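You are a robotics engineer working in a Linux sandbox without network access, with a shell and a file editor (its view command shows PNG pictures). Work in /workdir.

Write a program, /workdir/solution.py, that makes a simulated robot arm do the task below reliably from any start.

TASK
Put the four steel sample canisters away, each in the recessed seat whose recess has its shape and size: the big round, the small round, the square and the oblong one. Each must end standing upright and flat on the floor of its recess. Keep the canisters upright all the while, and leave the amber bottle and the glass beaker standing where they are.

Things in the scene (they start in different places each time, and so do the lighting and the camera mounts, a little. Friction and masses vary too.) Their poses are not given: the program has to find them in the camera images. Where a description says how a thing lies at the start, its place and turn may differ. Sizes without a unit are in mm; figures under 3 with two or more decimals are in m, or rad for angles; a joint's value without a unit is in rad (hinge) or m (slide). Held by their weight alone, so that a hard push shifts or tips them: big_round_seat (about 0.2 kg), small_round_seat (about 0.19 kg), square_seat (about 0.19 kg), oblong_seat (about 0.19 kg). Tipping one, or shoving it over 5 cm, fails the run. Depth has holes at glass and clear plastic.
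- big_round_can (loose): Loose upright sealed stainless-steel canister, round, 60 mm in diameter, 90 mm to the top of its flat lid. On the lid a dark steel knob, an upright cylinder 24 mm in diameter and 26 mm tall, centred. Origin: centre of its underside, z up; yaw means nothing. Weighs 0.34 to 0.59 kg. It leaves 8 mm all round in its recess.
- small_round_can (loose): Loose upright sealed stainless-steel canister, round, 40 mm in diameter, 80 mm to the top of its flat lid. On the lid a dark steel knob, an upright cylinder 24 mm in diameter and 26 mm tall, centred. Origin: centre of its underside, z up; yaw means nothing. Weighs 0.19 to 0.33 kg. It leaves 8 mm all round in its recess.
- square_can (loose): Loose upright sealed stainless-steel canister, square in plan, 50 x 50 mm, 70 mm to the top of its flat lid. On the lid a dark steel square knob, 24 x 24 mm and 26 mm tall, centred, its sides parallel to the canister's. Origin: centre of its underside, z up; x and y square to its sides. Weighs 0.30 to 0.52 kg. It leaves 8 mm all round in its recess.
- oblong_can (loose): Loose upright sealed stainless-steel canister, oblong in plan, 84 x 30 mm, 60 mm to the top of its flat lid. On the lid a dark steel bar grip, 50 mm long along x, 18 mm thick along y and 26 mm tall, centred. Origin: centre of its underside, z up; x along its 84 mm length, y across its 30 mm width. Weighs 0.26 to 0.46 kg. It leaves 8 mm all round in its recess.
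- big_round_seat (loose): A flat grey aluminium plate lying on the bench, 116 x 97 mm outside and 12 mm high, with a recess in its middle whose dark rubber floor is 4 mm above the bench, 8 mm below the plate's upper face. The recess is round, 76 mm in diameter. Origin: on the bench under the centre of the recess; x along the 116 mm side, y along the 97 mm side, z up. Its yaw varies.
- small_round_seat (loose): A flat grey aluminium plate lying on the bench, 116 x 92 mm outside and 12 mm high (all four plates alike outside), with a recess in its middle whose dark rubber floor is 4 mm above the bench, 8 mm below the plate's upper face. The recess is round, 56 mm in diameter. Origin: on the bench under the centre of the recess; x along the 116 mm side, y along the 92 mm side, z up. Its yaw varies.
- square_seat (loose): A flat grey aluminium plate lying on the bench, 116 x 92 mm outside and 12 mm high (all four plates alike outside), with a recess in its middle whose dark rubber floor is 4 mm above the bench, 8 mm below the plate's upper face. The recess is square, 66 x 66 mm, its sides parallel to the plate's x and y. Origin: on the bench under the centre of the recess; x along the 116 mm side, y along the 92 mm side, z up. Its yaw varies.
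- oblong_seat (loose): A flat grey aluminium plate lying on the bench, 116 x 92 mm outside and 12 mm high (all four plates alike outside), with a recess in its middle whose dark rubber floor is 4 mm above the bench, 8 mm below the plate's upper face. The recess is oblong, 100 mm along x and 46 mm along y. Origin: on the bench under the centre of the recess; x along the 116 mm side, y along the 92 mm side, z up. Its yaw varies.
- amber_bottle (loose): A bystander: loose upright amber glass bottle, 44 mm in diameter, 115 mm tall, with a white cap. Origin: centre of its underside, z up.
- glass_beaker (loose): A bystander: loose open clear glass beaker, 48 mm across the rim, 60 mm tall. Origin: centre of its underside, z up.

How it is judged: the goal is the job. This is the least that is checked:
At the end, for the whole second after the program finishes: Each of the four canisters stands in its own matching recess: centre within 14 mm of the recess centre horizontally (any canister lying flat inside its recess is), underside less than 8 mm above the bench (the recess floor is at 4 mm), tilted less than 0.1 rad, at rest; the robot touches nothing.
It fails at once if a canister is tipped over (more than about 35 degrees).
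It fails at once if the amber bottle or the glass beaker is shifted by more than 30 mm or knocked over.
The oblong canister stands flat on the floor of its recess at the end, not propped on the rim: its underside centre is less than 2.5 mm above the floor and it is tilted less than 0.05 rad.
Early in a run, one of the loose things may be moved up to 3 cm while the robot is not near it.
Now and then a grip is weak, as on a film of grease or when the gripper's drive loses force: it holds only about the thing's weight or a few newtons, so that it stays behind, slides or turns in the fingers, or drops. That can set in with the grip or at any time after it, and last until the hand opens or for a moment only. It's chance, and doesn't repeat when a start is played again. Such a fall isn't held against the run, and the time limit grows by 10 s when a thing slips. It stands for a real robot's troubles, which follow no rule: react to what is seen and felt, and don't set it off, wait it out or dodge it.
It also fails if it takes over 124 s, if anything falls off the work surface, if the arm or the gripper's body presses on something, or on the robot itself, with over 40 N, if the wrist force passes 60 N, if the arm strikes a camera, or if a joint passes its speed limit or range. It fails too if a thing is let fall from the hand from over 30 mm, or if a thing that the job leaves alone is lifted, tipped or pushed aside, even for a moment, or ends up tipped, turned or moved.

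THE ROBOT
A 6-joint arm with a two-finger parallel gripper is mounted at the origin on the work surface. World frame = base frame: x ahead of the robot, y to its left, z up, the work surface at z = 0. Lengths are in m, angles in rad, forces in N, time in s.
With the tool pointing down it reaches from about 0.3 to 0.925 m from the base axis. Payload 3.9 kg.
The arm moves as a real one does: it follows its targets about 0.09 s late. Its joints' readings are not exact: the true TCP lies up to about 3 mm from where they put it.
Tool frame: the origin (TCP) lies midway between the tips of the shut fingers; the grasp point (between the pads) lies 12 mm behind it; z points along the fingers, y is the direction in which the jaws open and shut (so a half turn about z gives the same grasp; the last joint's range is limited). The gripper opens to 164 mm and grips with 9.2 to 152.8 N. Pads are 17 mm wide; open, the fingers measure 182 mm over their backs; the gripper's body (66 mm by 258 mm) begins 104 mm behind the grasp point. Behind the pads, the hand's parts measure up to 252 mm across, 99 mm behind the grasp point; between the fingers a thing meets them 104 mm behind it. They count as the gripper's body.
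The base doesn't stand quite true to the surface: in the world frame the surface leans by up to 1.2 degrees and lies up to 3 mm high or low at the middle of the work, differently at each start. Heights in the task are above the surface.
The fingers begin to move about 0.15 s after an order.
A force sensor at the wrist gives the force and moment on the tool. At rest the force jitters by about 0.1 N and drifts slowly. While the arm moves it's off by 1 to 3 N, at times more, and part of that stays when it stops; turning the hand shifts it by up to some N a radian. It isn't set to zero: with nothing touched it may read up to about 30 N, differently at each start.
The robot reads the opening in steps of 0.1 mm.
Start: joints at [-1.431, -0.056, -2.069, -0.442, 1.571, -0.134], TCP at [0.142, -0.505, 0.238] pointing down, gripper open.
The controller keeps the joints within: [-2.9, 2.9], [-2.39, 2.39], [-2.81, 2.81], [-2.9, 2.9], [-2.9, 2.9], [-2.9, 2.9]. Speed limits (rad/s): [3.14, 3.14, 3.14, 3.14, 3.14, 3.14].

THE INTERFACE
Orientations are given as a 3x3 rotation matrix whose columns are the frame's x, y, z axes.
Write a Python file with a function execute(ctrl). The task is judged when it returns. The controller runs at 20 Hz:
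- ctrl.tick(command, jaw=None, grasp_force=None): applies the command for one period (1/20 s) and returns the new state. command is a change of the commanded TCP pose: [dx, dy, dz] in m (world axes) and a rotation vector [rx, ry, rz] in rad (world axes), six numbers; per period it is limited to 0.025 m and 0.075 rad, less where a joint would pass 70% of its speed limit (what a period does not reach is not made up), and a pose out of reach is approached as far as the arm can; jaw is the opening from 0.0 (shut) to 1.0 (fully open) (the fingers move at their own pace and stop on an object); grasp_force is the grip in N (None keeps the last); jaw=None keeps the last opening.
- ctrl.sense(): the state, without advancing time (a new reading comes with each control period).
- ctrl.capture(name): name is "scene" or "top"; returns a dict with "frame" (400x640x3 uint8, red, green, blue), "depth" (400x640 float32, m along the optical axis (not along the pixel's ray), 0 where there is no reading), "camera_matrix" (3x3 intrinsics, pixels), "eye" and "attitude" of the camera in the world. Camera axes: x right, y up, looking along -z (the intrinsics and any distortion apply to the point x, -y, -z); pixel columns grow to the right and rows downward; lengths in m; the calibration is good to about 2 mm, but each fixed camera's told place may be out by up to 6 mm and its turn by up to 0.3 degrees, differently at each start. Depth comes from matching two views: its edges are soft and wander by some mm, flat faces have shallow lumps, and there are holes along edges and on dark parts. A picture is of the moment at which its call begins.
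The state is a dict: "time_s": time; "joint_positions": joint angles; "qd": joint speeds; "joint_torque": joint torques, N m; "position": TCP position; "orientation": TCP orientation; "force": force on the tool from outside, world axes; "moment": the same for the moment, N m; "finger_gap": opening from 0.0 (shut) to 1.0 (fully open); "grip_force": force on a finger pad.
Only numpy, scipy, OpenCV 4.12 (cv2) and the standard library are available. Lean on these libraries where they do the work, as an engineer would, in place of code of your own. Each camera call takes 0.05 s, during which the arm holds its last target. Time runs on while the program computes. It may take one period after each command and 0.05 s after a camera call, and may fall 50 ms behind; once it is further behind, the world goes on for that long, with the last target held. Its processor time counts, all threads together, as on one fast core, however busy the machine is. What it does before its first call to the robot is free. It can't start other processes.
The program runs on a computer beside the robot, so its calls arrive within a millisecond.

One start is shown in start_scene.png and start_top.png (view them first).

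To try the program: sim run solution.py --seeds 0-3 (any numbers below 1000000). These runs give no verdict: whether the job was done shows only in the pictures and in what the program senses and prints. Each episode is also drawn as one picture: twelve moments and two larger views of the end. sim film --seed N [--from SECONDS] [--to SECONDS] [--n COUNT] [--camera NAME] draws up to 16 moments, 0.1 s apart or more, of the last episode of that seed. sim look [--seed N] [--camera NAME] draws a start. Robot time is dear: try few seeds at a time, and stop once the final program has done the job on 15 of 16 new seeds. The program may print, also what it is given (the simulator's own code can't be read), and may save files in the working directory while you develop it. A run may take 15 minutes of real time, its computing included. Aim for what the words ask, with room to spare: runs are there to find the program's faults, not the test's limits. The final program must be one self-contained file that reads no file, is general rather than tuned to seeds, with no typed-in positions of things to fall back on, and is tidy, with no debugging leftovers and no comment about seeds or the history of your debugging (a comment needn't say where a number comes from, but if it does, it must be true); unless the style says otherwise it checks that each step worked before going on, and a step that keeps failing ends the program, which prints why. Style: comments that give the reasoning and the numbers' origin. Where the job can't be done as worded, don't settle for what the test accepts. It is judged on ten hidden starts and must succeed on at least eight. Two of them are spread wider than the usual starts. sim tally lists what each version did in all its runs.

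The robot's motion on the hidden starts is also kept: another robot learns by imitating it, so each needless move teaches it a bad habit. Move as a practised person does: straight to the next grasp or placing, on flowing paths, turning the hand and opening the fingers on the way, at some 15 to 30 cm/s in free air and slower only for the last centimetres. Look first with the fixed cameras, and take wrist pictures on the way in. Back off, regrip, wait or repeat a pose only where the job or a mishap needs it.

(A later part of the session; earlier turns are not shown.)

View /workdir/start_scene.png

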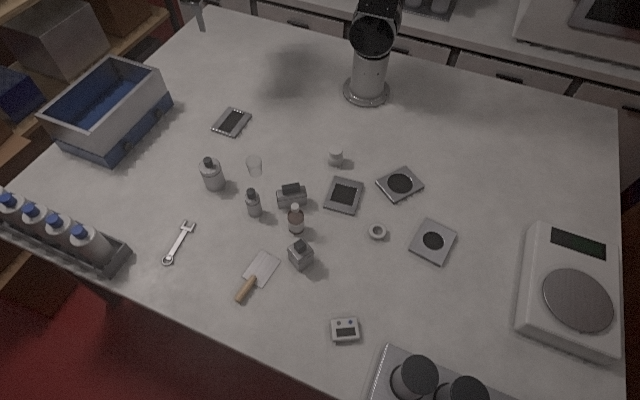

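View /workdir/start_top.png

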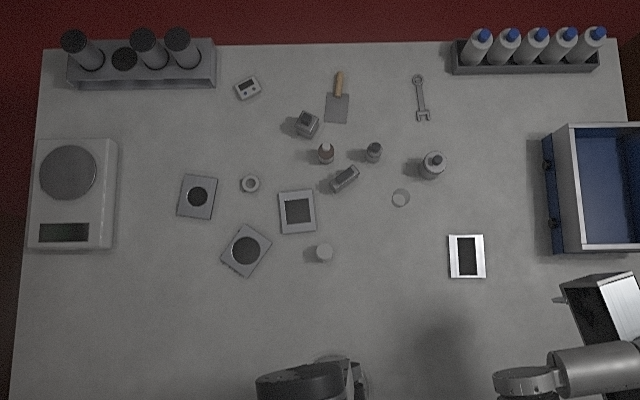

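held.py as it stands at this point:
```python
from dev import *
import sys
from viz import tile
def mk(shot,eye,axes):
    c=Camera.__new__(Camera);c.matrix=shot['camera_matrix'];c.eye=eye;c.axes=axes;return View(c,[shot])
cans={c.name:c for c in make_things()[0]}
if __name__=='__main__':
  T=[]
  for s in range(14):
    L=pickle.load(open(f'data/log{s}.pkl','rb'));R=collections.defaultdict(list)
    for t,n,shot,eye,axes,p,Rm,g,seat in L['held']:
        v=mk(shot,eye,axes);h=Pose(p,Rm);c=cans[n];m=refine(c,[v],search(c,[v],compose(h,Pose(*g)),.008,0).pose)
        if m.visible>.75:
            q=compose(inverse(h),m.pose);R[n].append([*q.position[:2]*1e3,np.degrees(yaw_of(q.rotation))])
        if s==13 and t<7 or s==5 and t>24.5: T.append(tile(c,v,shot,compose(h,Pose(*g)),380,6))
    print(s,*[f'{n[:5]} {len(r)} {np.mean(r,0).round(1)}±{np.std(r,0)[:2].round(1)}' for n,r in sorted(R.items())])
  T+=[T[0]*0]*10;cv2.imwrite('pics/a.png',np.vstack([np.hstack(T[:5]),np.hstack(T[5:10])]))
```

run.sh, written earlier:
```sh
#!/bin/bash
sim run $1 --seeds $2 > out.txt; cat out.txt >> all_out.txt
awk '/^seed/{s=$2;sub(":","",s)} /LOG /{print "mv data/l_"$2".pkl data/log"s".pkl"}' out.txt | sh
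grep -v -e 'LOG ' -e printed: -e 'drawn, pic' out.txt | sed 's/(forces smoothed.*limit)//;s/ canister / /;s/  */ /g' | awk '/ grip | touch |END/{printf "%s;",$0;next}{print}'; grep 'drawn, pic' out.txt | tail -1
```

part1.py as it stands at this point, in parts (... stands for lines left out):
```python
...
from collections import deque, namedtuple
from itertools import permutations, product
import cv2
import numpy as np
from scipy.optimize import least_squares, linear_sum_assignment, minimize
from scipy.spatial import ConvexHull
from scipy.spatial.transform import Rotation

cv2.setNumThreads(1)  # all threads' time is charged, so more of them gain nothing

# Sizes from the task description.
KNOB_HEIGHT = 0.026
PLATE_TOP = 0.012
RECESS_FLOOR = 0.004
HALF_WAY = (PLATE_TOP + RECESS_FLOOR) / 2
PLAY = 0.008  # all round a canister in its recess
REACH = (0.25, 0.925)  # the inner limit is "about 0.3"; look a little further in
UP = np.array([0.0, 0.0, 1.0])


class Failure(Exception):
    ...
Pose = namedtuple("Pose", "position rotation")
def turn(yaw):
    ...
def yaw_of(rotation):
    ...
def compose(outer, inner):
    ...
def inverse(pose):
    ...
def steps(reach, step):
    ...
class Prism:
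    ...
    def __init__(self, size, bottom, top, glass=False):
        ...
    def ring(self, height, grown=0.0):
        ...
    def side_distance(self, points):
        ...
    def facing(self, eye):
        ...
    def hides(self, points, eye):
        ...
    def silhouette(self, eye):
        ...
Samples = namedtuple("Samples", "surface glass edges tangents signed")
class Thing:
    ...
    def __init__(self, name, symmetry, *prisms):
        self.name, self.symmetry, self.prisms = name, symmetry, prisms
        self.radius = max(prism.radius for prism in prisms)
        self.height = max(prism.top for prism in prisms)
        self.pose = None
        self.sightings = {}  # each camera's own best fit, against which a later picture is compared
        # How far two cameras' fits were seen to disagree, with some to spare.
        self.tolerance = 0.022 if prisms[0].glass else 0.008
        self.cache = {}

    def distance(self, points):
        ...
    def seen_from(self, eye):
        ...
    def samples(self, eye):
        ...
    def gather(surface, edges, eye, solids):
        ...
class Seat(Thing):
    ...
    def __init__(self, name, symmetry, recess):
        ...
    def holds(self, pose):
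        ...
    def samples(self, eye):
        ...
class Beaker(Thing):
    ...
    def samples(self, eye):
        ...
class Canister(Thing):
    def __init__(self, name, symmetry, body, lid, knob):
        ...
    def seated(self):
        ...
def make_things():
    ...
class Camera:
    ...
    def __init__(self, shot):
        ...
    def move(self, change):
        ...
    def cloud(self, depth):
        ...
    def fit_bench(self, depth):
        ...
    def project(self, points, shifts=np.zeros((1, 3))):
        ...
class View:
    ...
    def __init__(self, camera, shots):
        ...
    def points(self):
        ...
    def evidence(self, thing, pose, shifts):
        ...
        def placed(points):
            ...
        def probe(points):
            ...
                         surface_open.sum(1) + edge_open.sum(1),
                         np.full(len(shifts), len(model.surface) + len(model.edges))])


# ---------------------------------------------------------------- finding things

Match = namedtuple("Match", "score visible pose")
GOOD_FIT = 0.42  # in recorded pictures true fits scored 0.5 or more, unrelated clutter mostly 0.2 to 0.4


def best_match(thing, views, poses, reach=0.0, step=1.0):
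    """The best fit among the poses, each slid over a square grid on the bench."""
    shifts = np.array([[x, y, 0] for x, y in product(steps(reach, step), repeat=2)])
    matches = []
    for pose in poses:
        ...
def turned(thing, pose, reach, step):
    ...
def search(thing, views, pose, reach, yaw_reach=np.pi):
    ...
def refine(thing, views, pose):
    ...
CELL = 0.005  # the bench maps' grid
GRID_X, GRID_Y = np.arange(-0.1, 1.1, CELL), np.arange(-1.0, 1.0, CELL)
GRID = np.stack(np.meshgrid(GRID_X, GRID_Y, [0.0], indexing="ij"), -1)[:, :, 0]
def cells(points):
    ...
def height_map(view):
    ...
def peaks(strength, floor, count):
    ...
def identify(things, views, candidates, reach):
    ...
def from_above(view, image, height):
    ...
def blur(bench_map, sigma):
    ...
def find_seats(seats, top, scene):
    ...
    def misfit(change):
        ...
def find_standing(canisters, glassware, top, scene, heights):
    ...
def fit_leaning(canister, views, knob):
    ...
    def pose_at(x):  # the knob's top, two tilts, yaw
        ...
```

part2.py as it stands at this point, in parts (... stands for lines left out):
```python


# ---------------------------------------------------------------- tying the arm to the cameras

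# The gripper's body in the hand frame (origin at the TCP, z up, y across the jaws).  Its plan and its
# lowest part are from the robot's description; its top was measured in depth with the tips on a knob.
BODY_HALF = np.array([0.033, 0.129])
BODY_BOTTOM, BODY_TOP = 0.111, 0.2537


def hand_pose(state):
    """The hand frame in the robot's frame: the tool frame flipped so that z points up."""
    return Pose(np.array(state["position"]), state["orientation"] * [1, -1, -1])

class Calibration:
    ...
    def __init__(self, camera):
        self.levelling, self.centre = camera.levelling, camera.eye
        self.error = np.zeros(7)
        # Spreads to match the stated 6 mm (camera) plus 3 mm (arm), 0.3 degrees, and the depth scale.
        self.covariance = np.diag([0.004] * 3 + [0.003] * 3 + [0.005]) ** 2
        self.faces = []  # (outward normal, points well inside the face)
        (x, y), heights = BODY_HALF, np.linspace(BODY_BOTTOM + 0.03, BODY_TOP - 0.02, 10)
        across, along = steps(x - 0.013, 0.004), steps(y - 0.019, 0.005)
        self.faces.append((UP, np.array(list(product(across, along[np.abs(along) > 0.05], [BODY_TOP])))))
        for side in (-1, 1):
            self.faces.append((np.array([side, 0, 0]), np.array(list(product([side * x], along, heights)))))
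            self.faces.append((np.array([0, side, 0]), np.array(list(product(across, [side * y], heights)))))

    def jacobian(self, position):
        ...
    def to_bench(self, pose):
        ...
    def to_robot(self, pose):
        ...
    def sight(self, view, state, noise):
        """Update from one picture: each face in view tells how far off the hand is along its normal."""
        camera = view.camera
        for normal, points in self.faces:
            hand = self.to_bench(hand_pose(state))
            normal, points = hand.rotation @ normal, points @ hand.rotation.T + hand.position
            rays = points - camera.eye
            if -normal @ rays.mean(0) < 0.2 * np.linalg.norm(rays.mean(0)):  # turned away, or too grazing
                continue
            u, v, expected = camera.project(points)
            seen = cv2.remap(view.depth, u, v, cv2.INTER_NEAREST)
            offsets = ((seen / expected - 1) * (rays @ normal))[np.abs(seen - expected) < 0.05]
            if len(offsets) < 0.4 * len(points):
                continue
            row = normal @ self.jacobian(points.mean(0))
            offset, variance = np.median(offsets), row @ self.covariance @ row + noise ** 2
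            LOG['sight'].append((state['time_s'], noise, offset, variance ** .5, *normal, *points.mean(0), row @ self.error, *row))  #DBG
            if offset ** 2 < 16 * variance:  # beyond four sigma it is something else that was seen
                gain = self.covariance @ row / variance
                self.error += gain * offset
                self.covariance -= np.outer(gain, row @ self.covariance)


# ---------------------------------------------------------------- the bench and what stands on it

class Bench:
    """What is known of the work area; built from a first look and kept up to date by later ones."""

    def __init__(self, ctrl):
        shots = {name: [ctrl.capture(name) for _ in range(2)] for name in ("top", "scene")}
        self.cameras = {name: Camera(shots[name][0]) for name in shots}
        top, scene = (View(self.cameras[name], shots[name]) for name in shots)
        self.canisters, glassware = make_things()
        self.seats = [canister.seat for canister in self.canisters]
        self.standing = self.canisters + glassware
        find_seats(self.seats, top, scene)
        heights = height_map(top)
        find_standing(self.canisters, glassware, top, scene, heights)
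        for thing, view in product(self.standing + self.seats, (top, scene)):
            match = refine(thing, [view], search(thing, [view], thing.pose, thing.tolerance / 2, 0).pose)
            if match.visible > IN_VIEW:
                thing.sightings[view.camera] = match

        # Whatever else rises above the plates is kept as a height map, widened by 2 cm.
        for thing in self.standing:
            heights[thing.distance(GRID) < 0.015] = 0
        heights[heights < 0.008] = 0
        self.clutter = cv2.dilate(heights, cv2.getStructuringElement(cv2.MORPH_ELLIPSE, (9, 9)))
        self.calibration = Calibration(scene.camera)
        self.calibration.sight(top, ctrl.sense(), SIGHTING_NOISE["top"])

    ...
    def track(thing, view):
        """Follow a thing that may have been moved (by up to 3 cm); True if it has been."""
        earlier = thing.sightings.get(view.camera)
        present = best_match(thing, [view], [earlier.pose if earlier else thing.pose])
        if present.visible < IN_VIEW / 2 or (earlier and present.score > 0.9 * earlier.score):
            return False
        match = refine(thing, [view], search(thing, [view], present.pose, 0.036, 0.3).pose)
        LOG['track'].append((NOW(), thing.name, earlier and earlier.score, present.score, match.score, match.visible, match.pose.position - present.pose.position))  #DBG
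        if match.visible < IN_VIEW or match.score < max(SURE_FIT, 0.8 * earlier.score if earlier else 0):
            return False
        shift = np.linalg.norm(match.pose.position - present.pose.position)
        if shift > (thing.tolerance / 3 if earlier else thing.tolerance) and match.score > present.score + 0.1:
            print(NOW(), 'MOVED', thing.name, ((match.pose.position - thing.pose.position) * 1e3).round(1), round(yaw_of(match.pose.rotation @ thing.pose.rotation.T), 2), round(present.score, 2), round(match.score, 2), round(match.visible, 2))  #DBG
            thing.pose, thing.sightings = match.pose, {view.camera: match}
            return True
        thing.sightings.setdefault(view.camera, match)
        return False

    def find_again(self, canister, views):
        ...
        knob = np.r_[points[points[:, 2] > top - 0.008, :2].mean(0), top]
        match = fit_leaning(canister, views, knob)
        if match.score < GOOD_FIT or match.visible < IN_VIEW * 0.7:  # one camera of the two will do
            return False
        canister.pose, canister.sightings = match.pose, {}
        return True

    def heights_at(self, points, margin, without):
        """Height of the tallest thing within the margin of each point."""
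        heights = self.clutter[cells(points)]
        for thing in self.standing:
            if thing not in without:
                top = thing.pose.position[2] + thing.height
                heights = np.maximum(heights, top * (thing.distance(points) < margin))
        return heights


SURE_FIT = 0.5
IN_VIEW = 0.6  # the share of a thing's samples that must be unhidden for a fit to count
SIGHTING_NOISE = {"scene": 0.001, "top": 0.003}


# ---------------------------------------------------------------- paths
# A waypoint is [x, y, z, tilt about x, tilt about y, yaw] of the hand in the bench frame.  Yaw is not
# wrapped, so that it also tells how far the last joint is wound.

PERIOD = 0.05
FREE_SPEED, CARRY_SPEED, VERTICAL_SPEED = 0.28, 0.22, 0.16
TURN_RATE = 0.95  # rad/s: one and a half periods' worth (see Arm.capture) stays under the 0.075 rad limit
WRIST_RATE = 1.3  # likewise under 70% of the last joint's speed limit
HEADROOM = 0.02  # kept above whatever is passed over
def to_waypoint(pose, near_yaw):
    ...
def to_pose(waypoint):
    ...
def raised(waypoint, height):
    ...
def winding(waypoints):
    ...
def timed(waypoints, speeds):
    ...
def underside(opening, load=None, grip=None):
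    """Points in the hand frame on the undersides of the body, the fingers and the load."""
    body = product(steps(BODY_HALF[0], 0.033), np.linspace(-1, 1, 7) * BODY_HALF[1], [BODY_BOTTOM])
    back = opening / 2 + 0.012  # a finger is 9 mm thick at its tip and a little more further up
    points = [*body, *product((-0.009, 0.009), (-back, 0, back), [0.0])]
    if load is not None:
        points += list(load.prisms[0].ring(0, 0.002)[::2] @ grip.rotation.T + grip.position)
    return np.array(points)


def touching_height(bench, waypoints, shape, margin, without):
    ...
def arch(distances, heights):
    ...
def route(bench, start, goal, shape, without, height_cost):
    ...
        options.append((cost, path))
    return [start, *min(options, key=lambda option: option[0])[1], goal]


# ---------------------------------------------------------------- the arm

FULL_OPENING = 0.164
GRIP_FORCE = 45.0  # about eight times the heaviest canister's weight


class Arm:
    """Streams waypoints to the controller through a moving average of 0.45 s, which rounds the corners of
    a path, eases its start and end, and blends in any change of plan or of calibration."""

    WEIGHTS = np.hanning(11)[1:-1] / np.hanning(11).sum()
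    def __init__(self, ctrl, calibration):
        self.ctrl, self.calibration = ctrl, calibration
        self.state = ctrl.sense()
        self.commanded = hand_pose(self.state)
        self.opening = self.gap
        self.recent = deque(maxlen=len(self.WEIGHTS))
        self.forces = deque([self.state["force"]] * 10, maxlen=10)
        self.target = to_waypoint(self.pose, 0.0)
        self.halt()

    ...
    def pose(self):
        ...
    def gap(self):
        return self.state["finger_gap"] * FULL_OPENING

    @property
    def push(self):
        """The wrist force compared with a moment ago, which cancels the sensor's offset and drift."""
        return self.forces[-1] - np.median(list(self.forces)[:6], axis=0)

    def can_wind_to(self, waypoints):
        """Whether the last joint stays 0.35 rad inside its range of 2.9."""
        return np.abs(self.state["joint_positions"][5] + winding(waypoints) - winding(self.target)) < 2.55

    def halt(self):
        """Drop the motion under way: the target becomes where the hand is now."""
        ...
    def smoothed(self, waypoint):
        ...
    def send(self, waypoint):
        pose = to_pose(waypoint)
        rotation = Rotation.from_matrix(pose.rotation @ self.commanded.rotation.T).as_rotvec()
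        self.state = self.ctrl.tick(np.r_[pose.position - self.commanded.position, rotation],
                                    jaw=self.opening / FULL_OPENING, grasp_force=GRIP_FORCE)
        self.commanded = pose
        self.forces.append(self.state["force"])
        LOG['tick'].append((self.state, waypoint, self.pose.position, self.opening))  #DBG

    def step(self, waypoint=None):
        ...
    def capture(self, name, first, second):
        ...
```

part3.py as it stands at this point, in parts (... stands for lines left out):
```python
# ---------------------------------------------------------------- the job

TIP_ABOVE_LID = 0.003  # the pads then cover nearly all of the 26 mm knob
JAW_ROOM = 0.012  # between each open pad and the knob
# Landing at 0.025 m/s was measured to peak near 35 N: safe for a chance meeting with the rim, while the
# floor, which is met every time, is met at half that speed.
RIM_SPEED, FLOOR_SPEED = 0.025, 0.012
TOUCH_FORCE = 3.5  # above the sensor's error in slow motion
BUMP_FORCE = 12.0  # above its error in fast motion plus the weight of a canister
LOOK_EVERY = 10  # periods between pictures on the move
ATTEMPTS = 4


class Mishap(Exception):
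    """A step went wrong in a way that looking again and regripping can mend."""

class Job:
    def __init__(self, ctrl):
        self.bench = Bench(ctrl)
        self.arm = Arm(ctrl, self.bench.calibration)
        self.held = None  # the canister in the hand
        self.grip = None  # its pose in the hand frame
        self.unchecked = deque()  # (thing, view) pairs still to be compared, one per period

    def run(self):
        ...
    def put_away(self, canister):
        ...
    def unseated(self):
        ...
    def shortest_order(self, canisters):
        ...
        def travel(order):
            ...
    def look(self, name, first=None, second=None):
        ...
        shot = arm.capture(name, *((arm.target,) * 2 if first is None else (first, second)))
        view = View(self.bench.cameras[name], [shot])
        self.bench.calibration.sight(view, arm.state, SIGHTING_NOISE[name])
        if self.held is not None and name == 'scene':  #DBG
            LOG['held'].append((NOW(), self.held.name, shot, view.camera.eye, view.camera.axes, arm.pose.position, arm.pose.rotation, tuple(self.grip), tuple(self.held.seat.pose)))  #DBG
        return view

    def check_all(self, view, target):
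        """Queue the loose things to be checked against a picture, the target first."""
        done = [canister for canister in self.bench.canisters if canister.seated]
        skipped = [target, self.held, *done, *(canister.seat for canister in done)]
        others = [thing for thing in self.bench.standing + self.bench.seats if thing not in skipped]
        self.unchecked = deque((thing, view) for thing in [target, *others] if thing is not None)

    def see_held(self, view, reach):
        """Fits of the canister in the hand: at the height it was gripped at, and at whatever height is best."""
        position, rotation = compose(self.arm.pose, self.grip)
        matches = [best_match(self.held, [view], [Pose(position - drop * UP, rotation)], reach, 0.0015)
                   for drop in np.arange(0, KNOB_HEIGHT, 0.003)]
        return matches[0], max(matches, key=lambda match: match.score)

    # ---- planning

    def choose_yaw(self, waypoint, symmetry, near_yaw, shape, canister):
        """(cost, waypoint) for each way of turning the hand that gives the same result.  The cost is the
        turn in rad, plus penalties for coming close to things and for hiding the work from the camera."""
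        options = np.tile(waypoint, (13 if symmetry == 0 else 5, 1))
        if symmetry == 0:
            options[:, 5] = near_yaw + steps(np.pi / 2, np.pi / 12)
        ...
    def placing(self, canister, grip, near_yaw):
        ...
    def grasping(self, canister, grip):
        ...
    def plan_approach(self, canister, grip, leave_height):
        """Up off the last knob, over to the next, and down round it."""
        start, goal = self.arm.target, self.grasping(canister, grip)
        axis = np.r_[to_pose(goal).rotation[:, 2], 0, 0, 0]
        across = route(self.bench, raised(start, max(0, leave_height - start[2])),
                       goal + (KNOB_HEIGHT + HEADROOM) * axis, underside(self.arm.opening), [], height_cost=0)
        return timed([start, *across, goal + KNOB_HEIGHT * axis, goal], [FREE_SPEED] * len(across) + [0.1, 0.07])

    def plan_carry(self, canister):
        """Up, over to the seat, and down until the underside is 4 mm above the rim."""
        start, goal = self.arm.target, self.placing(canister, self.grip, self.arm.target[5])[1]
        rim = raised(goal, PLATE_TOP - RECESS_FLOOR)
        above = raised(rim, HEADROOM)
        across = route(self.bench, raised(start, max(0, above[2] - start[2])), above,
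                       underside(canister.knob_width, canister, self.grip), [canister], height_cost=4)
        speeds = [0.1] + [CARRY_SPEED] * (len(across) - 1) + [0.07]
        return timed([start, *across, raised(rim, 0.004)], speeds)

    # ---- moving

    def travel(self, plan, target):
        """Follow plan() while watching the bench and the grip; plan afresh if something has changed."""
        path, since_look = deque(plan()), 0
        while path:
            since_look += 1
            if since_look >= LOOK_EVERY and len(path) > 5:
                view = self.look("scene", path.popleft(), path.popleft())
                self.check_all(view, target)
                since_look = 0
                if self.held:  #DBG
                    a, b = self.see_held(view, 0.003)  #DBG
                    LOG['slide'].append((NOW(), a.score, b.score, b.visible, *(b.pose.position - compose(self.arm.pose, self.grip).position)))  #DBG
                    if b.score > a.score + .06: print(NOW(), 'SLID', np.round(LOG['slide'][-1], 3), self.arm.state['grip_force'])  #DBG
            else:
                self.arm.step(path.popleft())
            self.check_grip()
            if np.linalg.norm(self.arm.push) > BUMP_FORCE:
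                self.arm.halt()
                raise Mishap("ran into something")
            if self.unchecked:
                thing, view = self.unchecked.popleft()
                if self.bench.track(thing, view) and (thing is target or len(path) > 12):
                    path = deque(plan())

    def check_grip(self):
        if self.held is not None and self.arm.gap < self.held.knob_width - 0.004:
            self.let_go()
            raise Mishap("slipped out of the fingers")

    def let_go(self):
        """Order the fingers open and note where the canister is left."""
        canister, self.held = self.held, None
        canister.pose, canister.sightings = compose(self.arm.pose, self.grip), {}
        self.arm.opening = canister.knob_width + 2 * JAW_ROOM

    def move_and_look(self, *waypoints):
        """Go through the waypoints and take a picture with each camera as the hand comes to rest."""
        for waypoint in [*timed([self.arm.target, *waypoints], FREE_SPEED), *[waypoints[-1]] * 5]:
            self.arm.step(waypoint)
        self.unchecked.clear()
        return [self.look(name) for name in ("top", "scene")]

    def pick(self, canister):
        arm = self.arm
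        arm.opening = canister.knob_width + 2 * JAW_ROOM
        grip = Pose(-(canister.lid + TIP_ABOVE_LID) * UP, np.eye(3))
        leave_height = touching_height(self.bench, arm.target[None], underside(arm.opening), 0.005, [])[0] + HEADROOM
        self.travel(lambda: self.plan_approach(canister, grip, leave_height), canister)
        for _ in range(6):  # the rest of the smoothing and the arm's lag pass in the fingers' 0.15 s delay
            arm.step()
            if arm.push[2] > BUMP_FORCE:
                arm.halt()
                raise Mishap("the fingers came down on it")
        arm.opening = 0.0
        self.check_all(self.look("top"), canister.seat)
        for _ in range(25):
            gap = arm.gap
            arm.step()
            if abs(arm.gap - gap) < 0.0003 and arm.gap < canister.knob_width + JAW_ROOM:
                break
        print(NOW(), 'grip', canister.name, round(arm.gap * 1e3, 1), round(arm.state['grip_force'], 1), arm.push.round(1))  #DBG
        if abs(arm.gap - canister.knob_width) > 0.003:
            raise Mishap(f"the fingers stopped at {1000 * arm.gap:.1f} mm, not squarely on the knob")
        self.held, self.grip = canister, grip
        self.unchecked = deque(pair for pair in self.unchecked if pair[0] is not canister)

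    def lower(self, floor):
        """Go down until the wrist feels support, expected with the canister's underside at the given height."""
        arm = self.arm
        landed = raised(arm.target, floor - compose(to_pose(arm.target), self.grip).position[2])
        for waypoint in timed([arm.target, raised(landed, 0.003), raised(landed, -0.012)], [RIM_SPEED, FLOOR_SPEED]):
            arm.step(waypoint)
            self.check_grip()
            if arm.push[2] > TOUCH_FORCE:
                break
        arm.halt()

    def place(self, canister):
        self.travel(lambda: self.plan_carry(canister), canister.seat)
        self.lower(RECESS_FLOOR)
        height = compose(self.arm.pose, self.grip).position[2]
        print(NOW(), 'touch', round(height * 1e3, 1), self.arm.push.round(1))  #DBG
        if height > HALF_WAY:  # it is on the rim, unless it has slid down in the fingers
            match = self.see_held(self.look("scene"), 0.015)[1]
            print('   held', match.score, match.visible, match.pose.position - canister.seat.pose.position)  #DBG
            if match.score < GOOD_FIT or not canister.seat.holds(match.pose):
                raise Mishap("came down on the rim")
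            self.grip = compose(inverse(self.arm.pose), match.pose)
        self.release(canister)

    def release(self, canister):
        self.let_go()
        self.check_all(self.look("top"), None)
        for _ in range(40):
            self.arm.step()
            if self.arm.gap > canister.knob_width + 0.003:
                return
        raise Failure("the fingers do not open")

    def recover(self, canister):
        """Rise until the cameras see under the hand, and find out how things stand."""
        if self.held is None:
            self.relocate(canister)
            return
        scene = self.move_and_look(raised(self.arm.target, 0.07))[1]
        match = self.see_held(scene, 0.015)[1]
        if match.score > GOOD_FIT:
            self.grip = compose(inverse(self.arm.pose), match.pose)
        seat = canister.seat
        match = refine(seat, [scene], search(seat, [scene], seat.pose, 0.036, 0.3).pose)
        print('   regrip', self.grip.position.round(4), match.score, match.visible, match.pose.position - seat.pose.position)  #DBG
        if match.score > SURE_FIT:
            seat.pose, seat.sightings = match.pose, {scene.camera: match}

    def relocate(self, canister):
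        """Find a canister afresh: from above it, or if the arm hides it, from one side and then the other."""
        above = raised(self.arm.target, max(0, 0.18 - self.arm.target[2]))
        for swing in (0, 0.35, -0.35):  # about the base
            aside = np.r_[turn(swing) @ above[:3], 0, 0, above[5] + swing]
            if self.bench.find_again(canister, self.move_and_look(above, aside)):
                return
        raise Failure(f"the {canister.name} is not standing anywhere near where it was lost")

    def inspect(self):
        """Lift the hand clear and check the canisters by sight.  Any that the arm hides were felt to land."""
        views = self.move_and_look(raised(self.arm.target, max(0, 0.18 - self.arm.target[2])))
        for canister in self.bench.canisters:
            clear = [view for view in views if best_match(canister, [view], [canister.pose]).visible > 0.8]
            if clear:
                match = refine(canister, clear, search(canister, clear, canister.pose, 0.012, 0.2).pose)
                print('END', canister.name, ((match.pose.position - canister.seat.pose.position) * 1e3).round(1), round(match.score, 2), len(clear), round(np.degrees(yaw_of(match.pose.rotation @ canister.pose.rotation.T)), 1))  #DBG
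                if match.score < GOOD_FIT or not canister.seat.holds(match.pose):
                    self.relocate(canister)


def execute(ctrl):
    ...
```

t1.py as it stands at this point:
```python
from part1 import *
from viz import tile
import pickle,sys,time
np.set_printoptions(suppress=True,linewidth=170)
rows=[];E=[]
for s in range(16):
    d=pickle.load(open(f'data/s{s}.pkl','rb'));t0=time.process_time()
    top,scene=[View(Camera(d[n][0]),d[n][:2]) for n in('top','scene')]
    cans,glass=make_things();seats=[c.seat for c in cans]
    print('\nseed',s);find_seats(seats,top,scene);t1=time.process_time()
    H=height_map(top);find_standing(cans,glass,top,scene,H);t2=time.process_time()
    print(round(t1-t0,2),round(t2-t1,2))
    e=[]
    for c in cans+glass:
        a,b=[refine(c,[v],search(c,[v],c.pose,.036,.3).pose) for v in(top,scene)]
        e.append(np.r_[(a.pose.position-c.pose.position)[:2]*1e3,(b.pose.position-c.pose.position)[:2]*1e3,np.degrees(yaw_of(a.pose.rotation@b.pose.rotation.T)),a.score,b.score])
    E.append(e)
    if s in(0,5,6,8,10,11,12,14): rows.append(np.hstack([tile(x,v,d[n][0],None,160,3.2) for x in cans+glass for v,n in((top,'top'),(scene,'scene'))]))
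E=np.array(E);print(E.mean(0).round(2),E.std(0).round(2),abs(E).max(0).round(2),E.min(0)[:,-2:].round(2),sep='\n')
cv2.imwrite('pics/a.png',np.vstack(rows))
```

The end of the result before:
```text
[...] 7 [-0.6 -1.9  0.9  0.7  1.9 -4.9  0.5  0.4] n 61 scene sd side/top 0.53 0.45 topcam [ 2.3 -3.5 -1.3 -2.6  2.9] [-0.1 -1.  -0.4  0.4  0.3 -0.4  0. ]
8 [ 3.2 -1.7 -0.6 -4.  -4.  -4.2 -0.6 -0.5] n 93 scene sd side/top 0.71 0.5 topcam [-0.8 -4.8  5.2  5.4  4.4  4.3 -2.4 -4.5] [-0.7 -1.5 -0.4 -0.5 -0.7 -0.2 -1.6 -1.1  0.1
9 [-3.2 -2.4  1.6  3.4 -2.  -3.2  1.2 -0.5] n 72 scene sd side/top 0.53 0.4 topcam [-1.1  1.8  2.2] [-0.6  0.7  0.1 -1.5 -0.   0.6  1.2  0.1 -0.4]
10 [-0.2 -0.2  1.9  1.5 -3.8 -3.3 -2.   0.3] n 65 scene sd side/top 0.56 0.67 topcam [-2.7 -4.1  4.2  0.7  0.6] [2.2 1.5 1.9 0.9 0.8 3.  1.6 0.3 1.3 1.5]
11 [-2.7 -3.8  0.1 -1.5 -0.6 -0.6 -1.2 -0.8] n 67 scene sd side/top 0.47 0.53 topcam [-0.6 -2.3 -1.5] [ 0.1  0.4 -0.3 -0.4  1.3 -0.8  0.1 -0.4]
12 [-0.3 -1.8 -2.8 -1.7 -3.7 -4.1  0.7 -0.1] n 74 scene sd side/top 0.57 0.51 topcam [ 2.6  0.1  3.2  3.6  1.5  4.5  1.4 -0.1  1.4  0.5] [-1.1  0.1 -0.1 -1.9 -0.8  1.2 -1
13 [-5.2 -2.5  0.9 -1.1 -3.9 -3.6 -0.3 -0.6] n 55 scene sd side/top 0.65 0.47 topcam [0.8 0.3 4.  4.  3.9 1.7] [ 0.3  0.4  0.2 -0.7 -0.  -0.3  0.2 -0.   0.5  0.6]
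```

```bash
cd /workdir; cat > lat.py <<'E'
from held import *
for bot in(.116,):
  body=Thing('body',np.pi,Prism(tuple(2*BODY_HALF),bot,BODY_TOP))
  for s in range(14):
    L=pickle.load(open(f'data/log{s}.pkl','rb'));o=[];o2=[]
    for t,n,shot,eye,axes,p,Rm,g,seat in L['held']:
        v=mk(shot,eye,axes);d=np.cross(UP,eye-p);d/=np.linalg.norm(d);k=steps(.012,.0005)
        a,vis,tot=v.evidence(body,Pose(p,Rm),k[:,None]*d);o.append(k[np.argmax(a)]*1e3)
        a,vis,tot=v.evidence(cans[n],compose(Pose(p,Rm),Pose(*g)),k[:,None]*d)
        if vis[24]>.8*tot[24]:o2.append(k[np.argmax(a/vis)]*1e3)
    print(s,np.round(o,1),np.mean(o2).round(1))
E
python3 lat.py
```

```text
0 [ 0.5 -0.5  1.  -0.5  1.   0.   0.5  1.   0.   1.   0.5  0.5  0.5] 0.5
1 [-0.5 -1.   0.   0.5  0.5  0.  -0.5 -0.5  0.5  1.   0.5  0.  -0.5] -0.1
2 [-0.5  0.  -0.5 -1.5 -1.  -0.5  1.  -1.   0.   1.5 -1.   0.  -0.5  0.  -0.5 -1.  -0.5 -2.5  0.5  1.  -2.5  1. ] 1.4
3 [-2.5  1.5  7.5 -4.  -0.5 -0.5 -0.5 -1.  -1.  -0.5  0.  -1.   0.   1.   0.5] -1.7
4 [ 0.   1.5  1.   0.  -1.5 -0.5 -1.  -0.5  0.   0.  -0.5  0.   0.  -1.   0.  -1. ] 0.3
5 [-1.5 -1.5  0.  -2.  -1.   0.  -0.5 -0.5 -0.5  1.   0.5 -1.   1.   0.   1.   0.5  1. ] -0.5
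6 [-2.   0.   0.   0.5 -1.  -1.5  1.   1.5 -2.  -0.5  0.5 -0.5  0.5 -0.5 -0.5] 0.3
7 [ 0.   1.   0.  -0.5  0.   0.5  0.  -0.5  0.   0.   7.5  8.   0.5] 0.0
8 [-1.5  0.5  1.   1.   0.   0.5 -0.5 -0.5  1.   1.  -0.5 -1.  -1.   0.   1.5 -1.   2.5  1. ] 0.3
9 [ 0.5  0.  -0.5 -1.   0.   1.   0.5  1.   0.5  0.  -1.  -1.   0.   1.   0. ] 1.2
10 [ 0.5  0.5  0.  -2.5  0.  -1.   0.   0.   0.   2.   2.5  1.   2.   1.   0.5 -1.5 -1. ] 0.6
11 [-0.5  0.  -0.5 -1.5 -0.5  0.   0.   2.   0.  -0.5 -0.5 -0.5  0.5  0.5  0. ] 1.8
12 [-1.  -0.5 -1.  -2.  -1.  -1.5  0.5  0.5  1.5 -2.5 -0.5  3.   0.   0.   2.   0.   0.5  0.5] 0.2
13 [-2.5 -1.  -0.5 -0.5  0.5  1.5 -0.5 -3.   0.5  0.5  0.   1.  -0.5 -5.5] 0.0
```

```bash
cd /workdir; python3 - <<'E'
def rep(s,a,b):
    assert a in s,a
    return s.replace(a,b)
s=open('part1.py').read()
s=rep(s,"""        # How far two cameras' fits were seen to disagree, with some to spare.
        self.tolerance = 0.022 if prisms[0].glass else 0.008
""","""        self.glass = prisms[0].glass
        self.tolerance = 0.022 if self.glass else 0.008  # how far the two cameras' fits may disagree
""")
s=rep(s,"PLATE_TOP = 0.012\n","PLATE_TOP = 0.012\nPLATE_RADIUS = 0.076  # half the diagonal of the biggest plate\n")
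open('part1.py','w').write(s)

s=open('part2.py').read()
s=rep(s,"        self.faces = []  #","        self.body = Thing(\"gripper body\", np.pi, Prism(2 * BODY_HALF, BODY_BOTTOM, BODY_TOP))\n        self.faces = []  #")
s=rep(s,"0.111, 0.2537","0.116, 0.2537")
s=rep(s,"# lowest part are from the robot's description;","# bottom are from the robot's description;")
s=rep(s,"BODY_HALF[1], [BODY_BOTTOM])","BODY_HALF[1],\n                   [BODY_BOTTOM - 0.005])  # the fingers' carriages reach 5 mm below the body")
a=s.index('            row = normal @ self.jacobian');b=s.index('# ---------------------------------------------------------------- the bench and')
s=s[:a]+'''            self.update(points.mean(0), normal, np.median(offsets), noise)

        # With a single side in view, only the body's outline tells where it is across the line of sight.
        hand = self.to_bench(hand_pose(state))
        across = np.cross(UP, camera.eye - hand.position)
        across /= np.linalg.norm(across)
        offsets = steps(0.012, 0.0005)
        agreement, _, total = view.evidence(self.body, hand, offsets[:, None] * across)
        if np.max(agreement / total) > SURE_FIT:
            self.update(hand.position + (BODY_BOTTOM + BODY_TOP) / 2 * UP, across, offsets[agreement.argmax()], 2 * noise)

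    def update(self, position, direction, offset, noise):
        row = direction @ self.jacobian(position)
        variance = row @ self.covariance @ row + noise ** 2
        if offset ** 2 < 9 * variance:  # beyond three sigma it is something else that was seen
            gain = self.covariance @ row / variance
            self.error += gain * offset
            self.covariance -= np.outer(gain, row @ self.covariance)
        else: LOG['gated'].append((NOW(), offset, noise))  #DBG


'''+s[b:]
s=rep(s,'''        if match.visible < IN_VIEW or match.score < max(SURE_FIT, 0.8 * earlier.score if earlier else 0):
            return False
''','''        if match.visible < IN_VIEW or match.score < max(SURE_FIT, 0.8 * earlier.score if earlier else 0):
            return False
        if thing.glass and min(present.visible, match.visible) < 1:  # the holes round the arm look like glass
            return False
''')
s=rep(s,"thing.tolerance / 3","thing.tolerance / 2")
s=rep(s,'''    def heights_at(''','''    def is_bare(self, position, canister):
        """Whether the canister could be stood at this position, 2 cm clear of everything else."""
        room = canister.radius + 0.02
        patch = position + np.array([list(product(steps(room, room / 2), steps(room, room / 2), [0]))])
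        return (not self.heights_at(patch, 0.01, [canister]).any() and
                all(np.hypot(*(position - seat.pose.position)[:2]) > room + PLATE_RADIUS for seat in self.seats))

    def heights_at(''')
a=s.index('SURE_FIT = 0.5');b=s.index('# ---------------------------------------------------------------- paths')
s=s[:a]+s[b:]
s=rep(s,'''        self.calibration.sight(top, ctrl.sense(), SIGHTING_NOISE["top"])''','''        self.calibration.sight(top, ctrl.sense(), noise=0.003)  # a rough start: the top camera sees the sides grazing''')
s=rep(s,"GRIP_FORCE = 45.0  # about eight times the heaviest canister's weight","GRIP_FORCE = 30.0  # five times the heaviest canister's weight")
s=rep(s,'''        self.commanded = pose
''','''        self.speed = np.linalg.norm(pose.position - self.commanded.position) / PERIOD
        self.commanded = pose
''')
s=rep(s,"        self.opening = self.gap\n","        self.opening = self.gap\n        self.speed = 0.0\n")
s=rep(s,'''    def can_wind_to''','''    @property
    def supported(self):
        """Whether something pushes the hand up, by more than the sensor's error (which grows with speed)."""
        return self.push[2] > 3.0 + 40 * self.speed

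    def can_wind_to''')
open('part2.py','w').write(s)
s=open('part1.py').read()
s=rep(s,"GOOD_FIT = 0.42  # in recorded pictures true fits scored 0.5 or more, unrelated clutter mostly 0.2 to 0.4\n",
"""# In recorded pictures true fits scored 0.5 or more, and unrelated clutter mostly 0.2 to 0.4.
GOOD_FIT, SURE_FIT = 0.42, 0.5
IN_VIEW = 0.6  # the share of a thing's samples that must be unhidden for a fit to count
""")
open('part1.py','w').write(s)

s=open('part3.py').read()
s=rep(s,'''TOUCH_FORCE = 3.5  # above the sensor's error in slow motion
BUMP_FORCE = 12.0  # above its error in fast motion plus the weight of a canister
LOOK_EVERY = 10''','''NEAR_SPEED = 0.07  # for the last centimetres, where nothing should be touched yet
BUMP_FORCE = 15.0  # well above the sensor's error in fast motion plus the weight of a canister
LOOK_HEIGHT = 0.18  # with the TCP this high the cameras see under the hand
LOOK_EVERY = 8''').replace("0.18 - self","LOOK_HEIGHT - self")
s=rep(s,'''        self.unchecked = deque()  #''','''        self.grip_sightings = 0
        self.weak_periods = 0  # for how long this grip has been felt to be weak
        self.has_slid = False
        self.unchecked = deque()  #''')
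a=s.index('    def look(');b=s.index('    def check_all')
s=s[:a]+'''    def look(self, name, *passing):
        """Take a picture, on the move if two waypoints are given."""
        shot = self.arm.capture(name, *(passing or [self.arm.target] * 2))
        view = View(self.bench.cameras[name], [shot])  #DBG
        if not passing: LOG['rest'] = LOG['rest'][-7:] + [(NOW(), shot, view.camera.eye, view.camera.axes, [(tuple(c.pose), tuple(c.seat.pose)) for c in self.bench.canisters])]  #DBG
        return View(self.bench.cameras[name], [shot])

'''+s[b:]
s=rep(s,'''    # ---- planning
''','''    def watch_load(self, view):
        """Update the grip from a picture; returns how much the canister's place in the hand has changed."""
        level, best = self.see_held(view, 0.006)
        change = np.zeros(3)
        if best.visible > 0.75 and best.score > SURE_FIT:
            if best.score > level.score + 0.1:
                self.has_slid = True
                change = compose(inverse(self.arm.pose), best.pose).position - self.grip.position
                print(NOW(), 'SLID', change.round(4), level.score, best.score)  #DBG
            else:  # the jaws centre it across; along the pads, average the pictures with the first estimate
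                self.grip_sightings += 1
                seen = compose(inverse(self.arm.pose), level.pose).position
                change[0] = (seen[0] - self.grip.position[0]) / (self.grip_sightings + 1)
        self.grip = Pose(self.grip.position + change, self.grip.rotation)
        return change

    # ---- planning
''')
s=rep(s,"return timed([start, *across, goal + KNOB_HEIGHT * axis, goal], [FREE_SPEED] * len(across) + [0.1, 0.07])","return timed([start, *across, goal], [FREE_SPEED] * len(across) + [NEAR_SPEED])")
a=s.index('    def plan_carry');b=s.index('    def let_go')
s=s[:a]+'''    def plan_carry(self, canister):
        """Up, gently so that a poor grip shows while the canister is low, and over to above the seat."""
        start, goal = self.arm.target, self.placing(canister, self.grip, self.arm.target[5])[1]
        above = raised(goal, PLATE_TOP - RECESS_FLOOR + HEADROOM)
        across = route(self.bench, raised(start, max(0, above[2] - start[2])), above,
                       underside(canister.knob_width, canister, self.grip), [canister], height_cost=5)
        return timed([start, *across], [0.1] + [CARRY_SPEED] * (len(across) - 1))

    # ---- moving

    def travel(self, plan, target):
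        """Follow plan() while watching the bench and the grip; plan afresh if something has been moved."""
        arm = self.arm
        path, since_look = deque(plan()), 0
        while path:
            since_look += 1
            if since_look >= LOOK_EVERY and len(path) > 3:
                since_look = 0
                view = self.look("scene", path.popleft(), path.popleft())
                self.bench.calibration.sight(view, arm.state, noise=0.001)  # measured scatter: about 0.6 mm
                self.check_all(view, target)
                if self.held is not None:
                    shift = to_pose(path[-1]).rotation @ self.watch_load(view)
                    path = deque(np.array(path) - np.r_[shift, 0, 0, 0])
            else:
                arm.step(path.popleft())
            if np.linalg.norm(arm.push) > BUMP_FORCE and arm.push @ arm.heading < 0:
                arm.halt()
                raise Mishap("ran into something")
            if self.held is not None:
                self.feel_grip()
                if self.grip_is_failing() and self.bench.is_bare(arm.target[:3], self.held):
                    self.lower(0.0)
                    self.release()
                    raise Mishap("the grip was failing, so it was set down")
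            if self.unchecked:
                thing, view = self.unchecked.popleft()
                if self.bench.track(thing, view) and (thing is target or self.is_in_the_way(thing, path)):
                    path = deque(plan())

    @staticmethod
    def is_in_the_way(thing, path):
        """Whether a standing thing is near enough to the rest of the path for the hand's load to reach it."""
        return (not isinstance(thing, Seat) and len(path) > 0
                and thing.distance(np.array(path)[None, :, :3]).min() < 0.06)

    def feel_grip(self):
        if self.arm.gap < self.held.knob_width - 0.004:
            self.let_go()
            raise Mishap("slipped out of the fingers")
        force = self.arm.state["grip_force"]
        self.has_slid |= force < 0.9 * GRIP_FORCE  # a sound grip reads steady to within a newton
        self.weak_periods = self.weak_periods + 1 if force < 0.5 * GRIP_FORCE else 0

    def grip_is_failing(self):
        """The grip stays weak, or a third of the knob has slid out of the pads."""
        return self.weak_periods >= 2 or -self.grip.position[2] > self.held.lid + TIP_ABOVE_LID + KNOB_HEIGHT / 3

'''+s[b:]
s=rep(s,"            if arm.push[2] > BUMP_FORCE:\n","            if arm.push[2] > BUMP_FORCE / 2:\n")
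s=rep(s,"arm.gap < canister.knob_width + JAW_ROOM:\n                break\n","arm.gap < canister.knob_width + JAW_ROOM:\n                break  # the fingers have set off and have stopped again\n")
s=rep(s,"        self.held, self.grip = canister, grip\n","        self.held, self.grip = canister, grip\n        self.grip_sightings, self.weak_periods, self.has_slid = 0, 0, False\n")
a=s.index('    def lower');b=s.index('    def recover')
s=s[:a]+'''    def lower(self, floor):
        """Go down until the wrist feels support, expected with the canister's underside at the given height."""
        arm = self.arm
        while not arm.supported:
            height = compose(to_pose(arm.target), self.grip).position[2] - floor
            if height < -0.012:
                self.let_go()
                raise Mishap("nothing was felt under it")
            # Slow down 4 mm above the rim, or at once if it may hang lower than is known.
            speed = FLOOR_SPEED if height < 0.003 else RIM_SPEED if height < 0.014 or self.has_slid else NEAR_SPEED
            arm.step(raised(arm.target, -speed * PERIOD))
            self.feel_grip()
        arm.halt()

    def place(self, canister):
        self.travel(lambda: self.plan_carry(canister), canister.seat)
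        self.lower(RECESS_FLOOR)
        print(NOW(), 'touch', round(compose(self.arm.pose, self.grip).position[2] * 1e3, 1), self.arm.push.round(0), round(self.grip.position[0] * 1e3, 1), 'SLID' * int(self.has_slid))  #DBG
        landed_high = compose(self.arm.pose, self.grip).position[2] > HALF_WAY
        if landed_high:  # it is on the rim, where it must not be let go, unless it has slid in the fingers
            match = self.see_held(self.look("scene"), 0.024)[1]
            print('   held', match.score, match.visible, match.pose.position - canister.seat.pose.position)  #DBG
            if match.score < GOOD_FIT or not canister.seat.holds(match.pose):
                raise Mishap("came down on the rim")
            self.grip = compose(inverse(self.arm.pose), match.pose)
        self.release()
        if landed_high:
            raise Mishap("it had slid in the fingers, so its seating needs a look")

    def release(self):
        free_gap = self.held.knob_width + 0.003
        self.let_go()
        self.check_all(self.look("top"), None)  # during the fingers' delay
        for _ in range(40):
            self.arm.step()
            if self.arm.gap > free_gap:
                return
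        raise Failure("the fingers do not open")

'''+s[b:]
s=rep(s,"self.see_held(scene, 0.015)","self.see_held(scene, 0.024)")
s=rep(s,"if np.linalg.norm(arm.push) > BUMP_FORCE and arm.push @ arm.heading < 0:","if max(np.hypot(*arm.push[:2]), arm.push[2]) > BUMP_FORCE:  # a pull is only a contact ending")
open('part3.py','w').write(s)
E
cat > end.py <<'E'
from held import *
rows=[]
for s in sys.argv[1:]:
    L=pickle.load(open(f'data/log{s}.pkl','rb'));r=[]
    for i,c in enumerate(cans.values()):
        for t,shot,eye,axes,P in L['rest'][-2:]:
            v=mk(shot,eye,axes);u,w,_=v.camera.project(P[i][1][0][None]+.03*UP);Z=4;S=240
            im=cv2.warpAffine(cv2.convertScaleAbs(shot['frame'][...,::-1],alpha=1.7),np.array([[Z,0,S/2-Z*u[0,0]],[0,Z,S/2-Z*w[0,0]]],float),(S,S),flags=cv2.INTER_CUBIC)
            cv2.putText(im,s,(3,14),0,.5,(0,0,255));r.append(im)
    rows.append(np.hstack(r))
cv2.imwrite('pics/a.png',np.vstack(rows))
E
cat part1.py part2.py part3.py dbg.py > dev.py; ./run.sh dev.py 5; grep -q Traceback out.txt || { ./run.sh dev.py 8;  ./run.sh dev.py 13-15; python3 end.py 5 8 13 14 15; }
```

View /workdir/pics/a.png

```text
seed 5: ran (29.64 s, 0.69 s of it while the program computed)
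 peaks : {'wrist_N': 13.96, 'joint_speed': 0.52}
 3.89 grip square 24.0 29.4 [-0.2 0.1 0.3]; 4.69 MOVED small round seat [ 19.5 -12. 0. ] 0.0 0.28 0.82 1.0
 6.59 touch 4.3 [-4. 3. 14.] 0.0 ; 9.59 grip big round 23.3 30.0 [ 0.5 -0.4 -0.1]; 12.64 touch 4.3 [-4. 1. 12.] -0.4 ; 15.14 grip small round 23.3 30.0 [ 0.1 -0.1 0.1]; 19.29 touch 4.3 [-3. -2. 10.] -0.7 ; 22.19 grip oblong 17.8 29.9 [0.2 0.4 0.7]; 26.94 touch 3.7 [-2. 4. 11.] 0.2 ; END big round [-1.2 -0.1 4.3] 0.63 2 -0.0; END small round [-2. 2.3 4.3] 0.67 2 0.0; END square [ 1.4 -0.3 4.3] 0.58 2 0.9; END oblong [-1.8 -4.4 3.7] 0.62 2 1.1; All four canisters are seated.
1 run
seed 5 drawn, picture: /workdir/pics/film_44_5.png
seed 8: ran (34.31 s, 1.16 s of it while the program computed)
 peaks : {'wrist_N': 18.3, 'joint_speed': 0.3}
 2.56 MOVED big round seat [17.5 5.5 0. ] 0.0 0.31 0.76 1.0
 4.66 grip big round 23.3 30.0 [-0.1 -0.1 0.3]; 7.16 touch 3.6 [-4. 2. 13.] -2.0 ; 11.96 grip small round 23.3 30.0 [ 0.1 -0. 0.6]; 15.51 touch 4.5 [-1. -1. 6.] -1.6 SLID; 19.46 grip oblong 17.8 30.0 [ 0.3 0.1 -0.1]; 24.31 touch 3.4 [-8. 2. 13.] 0.5 ; 27.06 grip square 23.9 29.9 [-0.1 -0.2 0.2]; 31.71 touch 3.5 [-6. 4. 12.] 0.7 ; END big round [-3.4 -3.3 3.6] 0.59 2 -0.0; END small round [-0.5 -1.6 4.5] 0.61 2 0.0; END square [-4.7 -2. 3.5] 0.57 2 -1.7; END oblong [-1.1 -4.8 3.4] 0.6 2 2.0; All four canisters are seated.
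1 run
seed 8 drawn, picture: /workdir/pics/film_45_8.png
seed 13: ran (32.32 s, 0.77 s of it while the program computed)
 peaks : {'wrist_N': 18.13, 'joint_speed': 0.36}
 3.7 grip oblong 17.8 29.9 [0.1 0. 0.7]; 4.1 MOVED oblong seat [ 14. -20.5 0. ] 0.0 0.19 0.8 1.0
 oblong canister: slipped out of the fingers
 at 4.25
 fit [ 0.526 -0.342 0.086] 0.5 [ 0.5272 -0.3523 0.0044] 0.51 [ 0.523 -0.351 0.086 -0.066 -0.116 -0.893] 0.8
 7.23 grip oblong 17.9 29.4 [-0. 0.7 0.9]; 9.63 touch 8.2 [-12. 3. 25.] -0.3 ; held 0.6221833931383236 0.9485294117647058 [ 0.00347055 -0.00288604 0.00514789]
 oblong canister: it had slid in the fingers, so its seating needs a look
 at 9.93
 fit [ 0.686 -0.196 0.09 ] 0.54 [ 0.6881 -0.1987 0.0003] 0.54 [ 0.683 -0.198 0.089 0.005 -0.108 0.16 ] 0.68
 13.87 grip big round 23.3 30.0 [ 0.6 0.8 -0.2]; 18.62 touch 3.4 [-1. 0. 5.] 1.6 ; 21.22 grip square 23.9 30.0 [-0.8 0. 1.6]; 23.82 touch 4.2 [-4. -0. 10.] -0.9 ; 26.47 grip small round 23.3 30.0 [ 0.1 -0.1 0. ]; 29.72 touch 3.9 [-1. -0. 6.] 0.2 ; END big round [-0.8 0. 3.4] 0.6 2 -0.0; END small round [-1.3 1.5 3.9] 0.67 1 -0.0; END square [ 0.5 -0.2 4.2] 0.54 2 3.7; END oblong [-0.2 -5.8 0.3] 0.61 2 -2.9; All four canisters are seated.
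seed 14: ran (28.71 s, 0.51 s of it while the program computed)
 peaks : {'wrist_N': 19.89, 'joint_speed': 0.49}
 3.11 grip small round 23.3 29.9 [-0.1 -0.2 -0.2]; 4.61 MOVED oblong [-10.5 8. 0. ] 0.0 0.28 0.58 0.77
 5.91 touch 3.8 [-1. 1. 6.] -1.2 ; 8.46 grip square 23.9 30.0 [-0.4 0.2 2.6]; 10.96 touch 4.2 [-5. 2. 15.] -1.0 ; 14.66 grip oblong 17.8 29.7 [-0.2 -0. 1.1]; 20.36 touch 2.7 [-1. -1. 6.] -1.7 ; 22.86 grip big round 23.3 30.0 [0. 0.3 0.2]; 26.16 touch 4.2 [-0. -1. 5.] 0.4 ; END big round [-0. -0.4 4.2] 0.6 1 -0.0; END small round [-2. 0.2 3.8] 0.6 2 -0.0; END oblong [-1. 1.8 2.7] 0.58 2 -1.1; All four canisters are seated.
seed 15: ran (29.61 s, 0.86 s of it while the program computed)
 peaks : {'wrist_N': 10.21, 'joint_speed': 0.5}
 1.91 MOVED small round [ -9.5 -23.5 0. ] 0.0 0.18 0.69 1.0
 3.51 grip small round 23.3 29.9 [-0. -0. 0.6]; 7.56 touch 7.1 [-3. 2. 11.] 0.1 ; 10.21 grip big round 23.3 30.0 [ 0.2 -0.3 1.3]; 13.46 touch 4.5 [0. 0. 5.] -0.5 ; 16.76 grip oblong 17.8 29.9 [-0.2 -0.5 0.4]; 21.16 touch 3.7 [-2. -2. 7.] -0.7 ; 23.56 grip square 23.9 29.8 [ 0.2 -0.1 0.2]; 27.01 touch 3.9 [-2. -3. 8.] 1.0 ; END big round [-0.9 -0.8 4.5] 0.62 2 -0.0; END square [ 1.2 -0.2 3.9] 0.65 1 1.7; END oblong [-4.2 2.5 3.7] 0.56 1 0.9; All four canisters are seated.
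3 run
seed 15 drawn, picture: /workdir/pics/film_48_15.png
```

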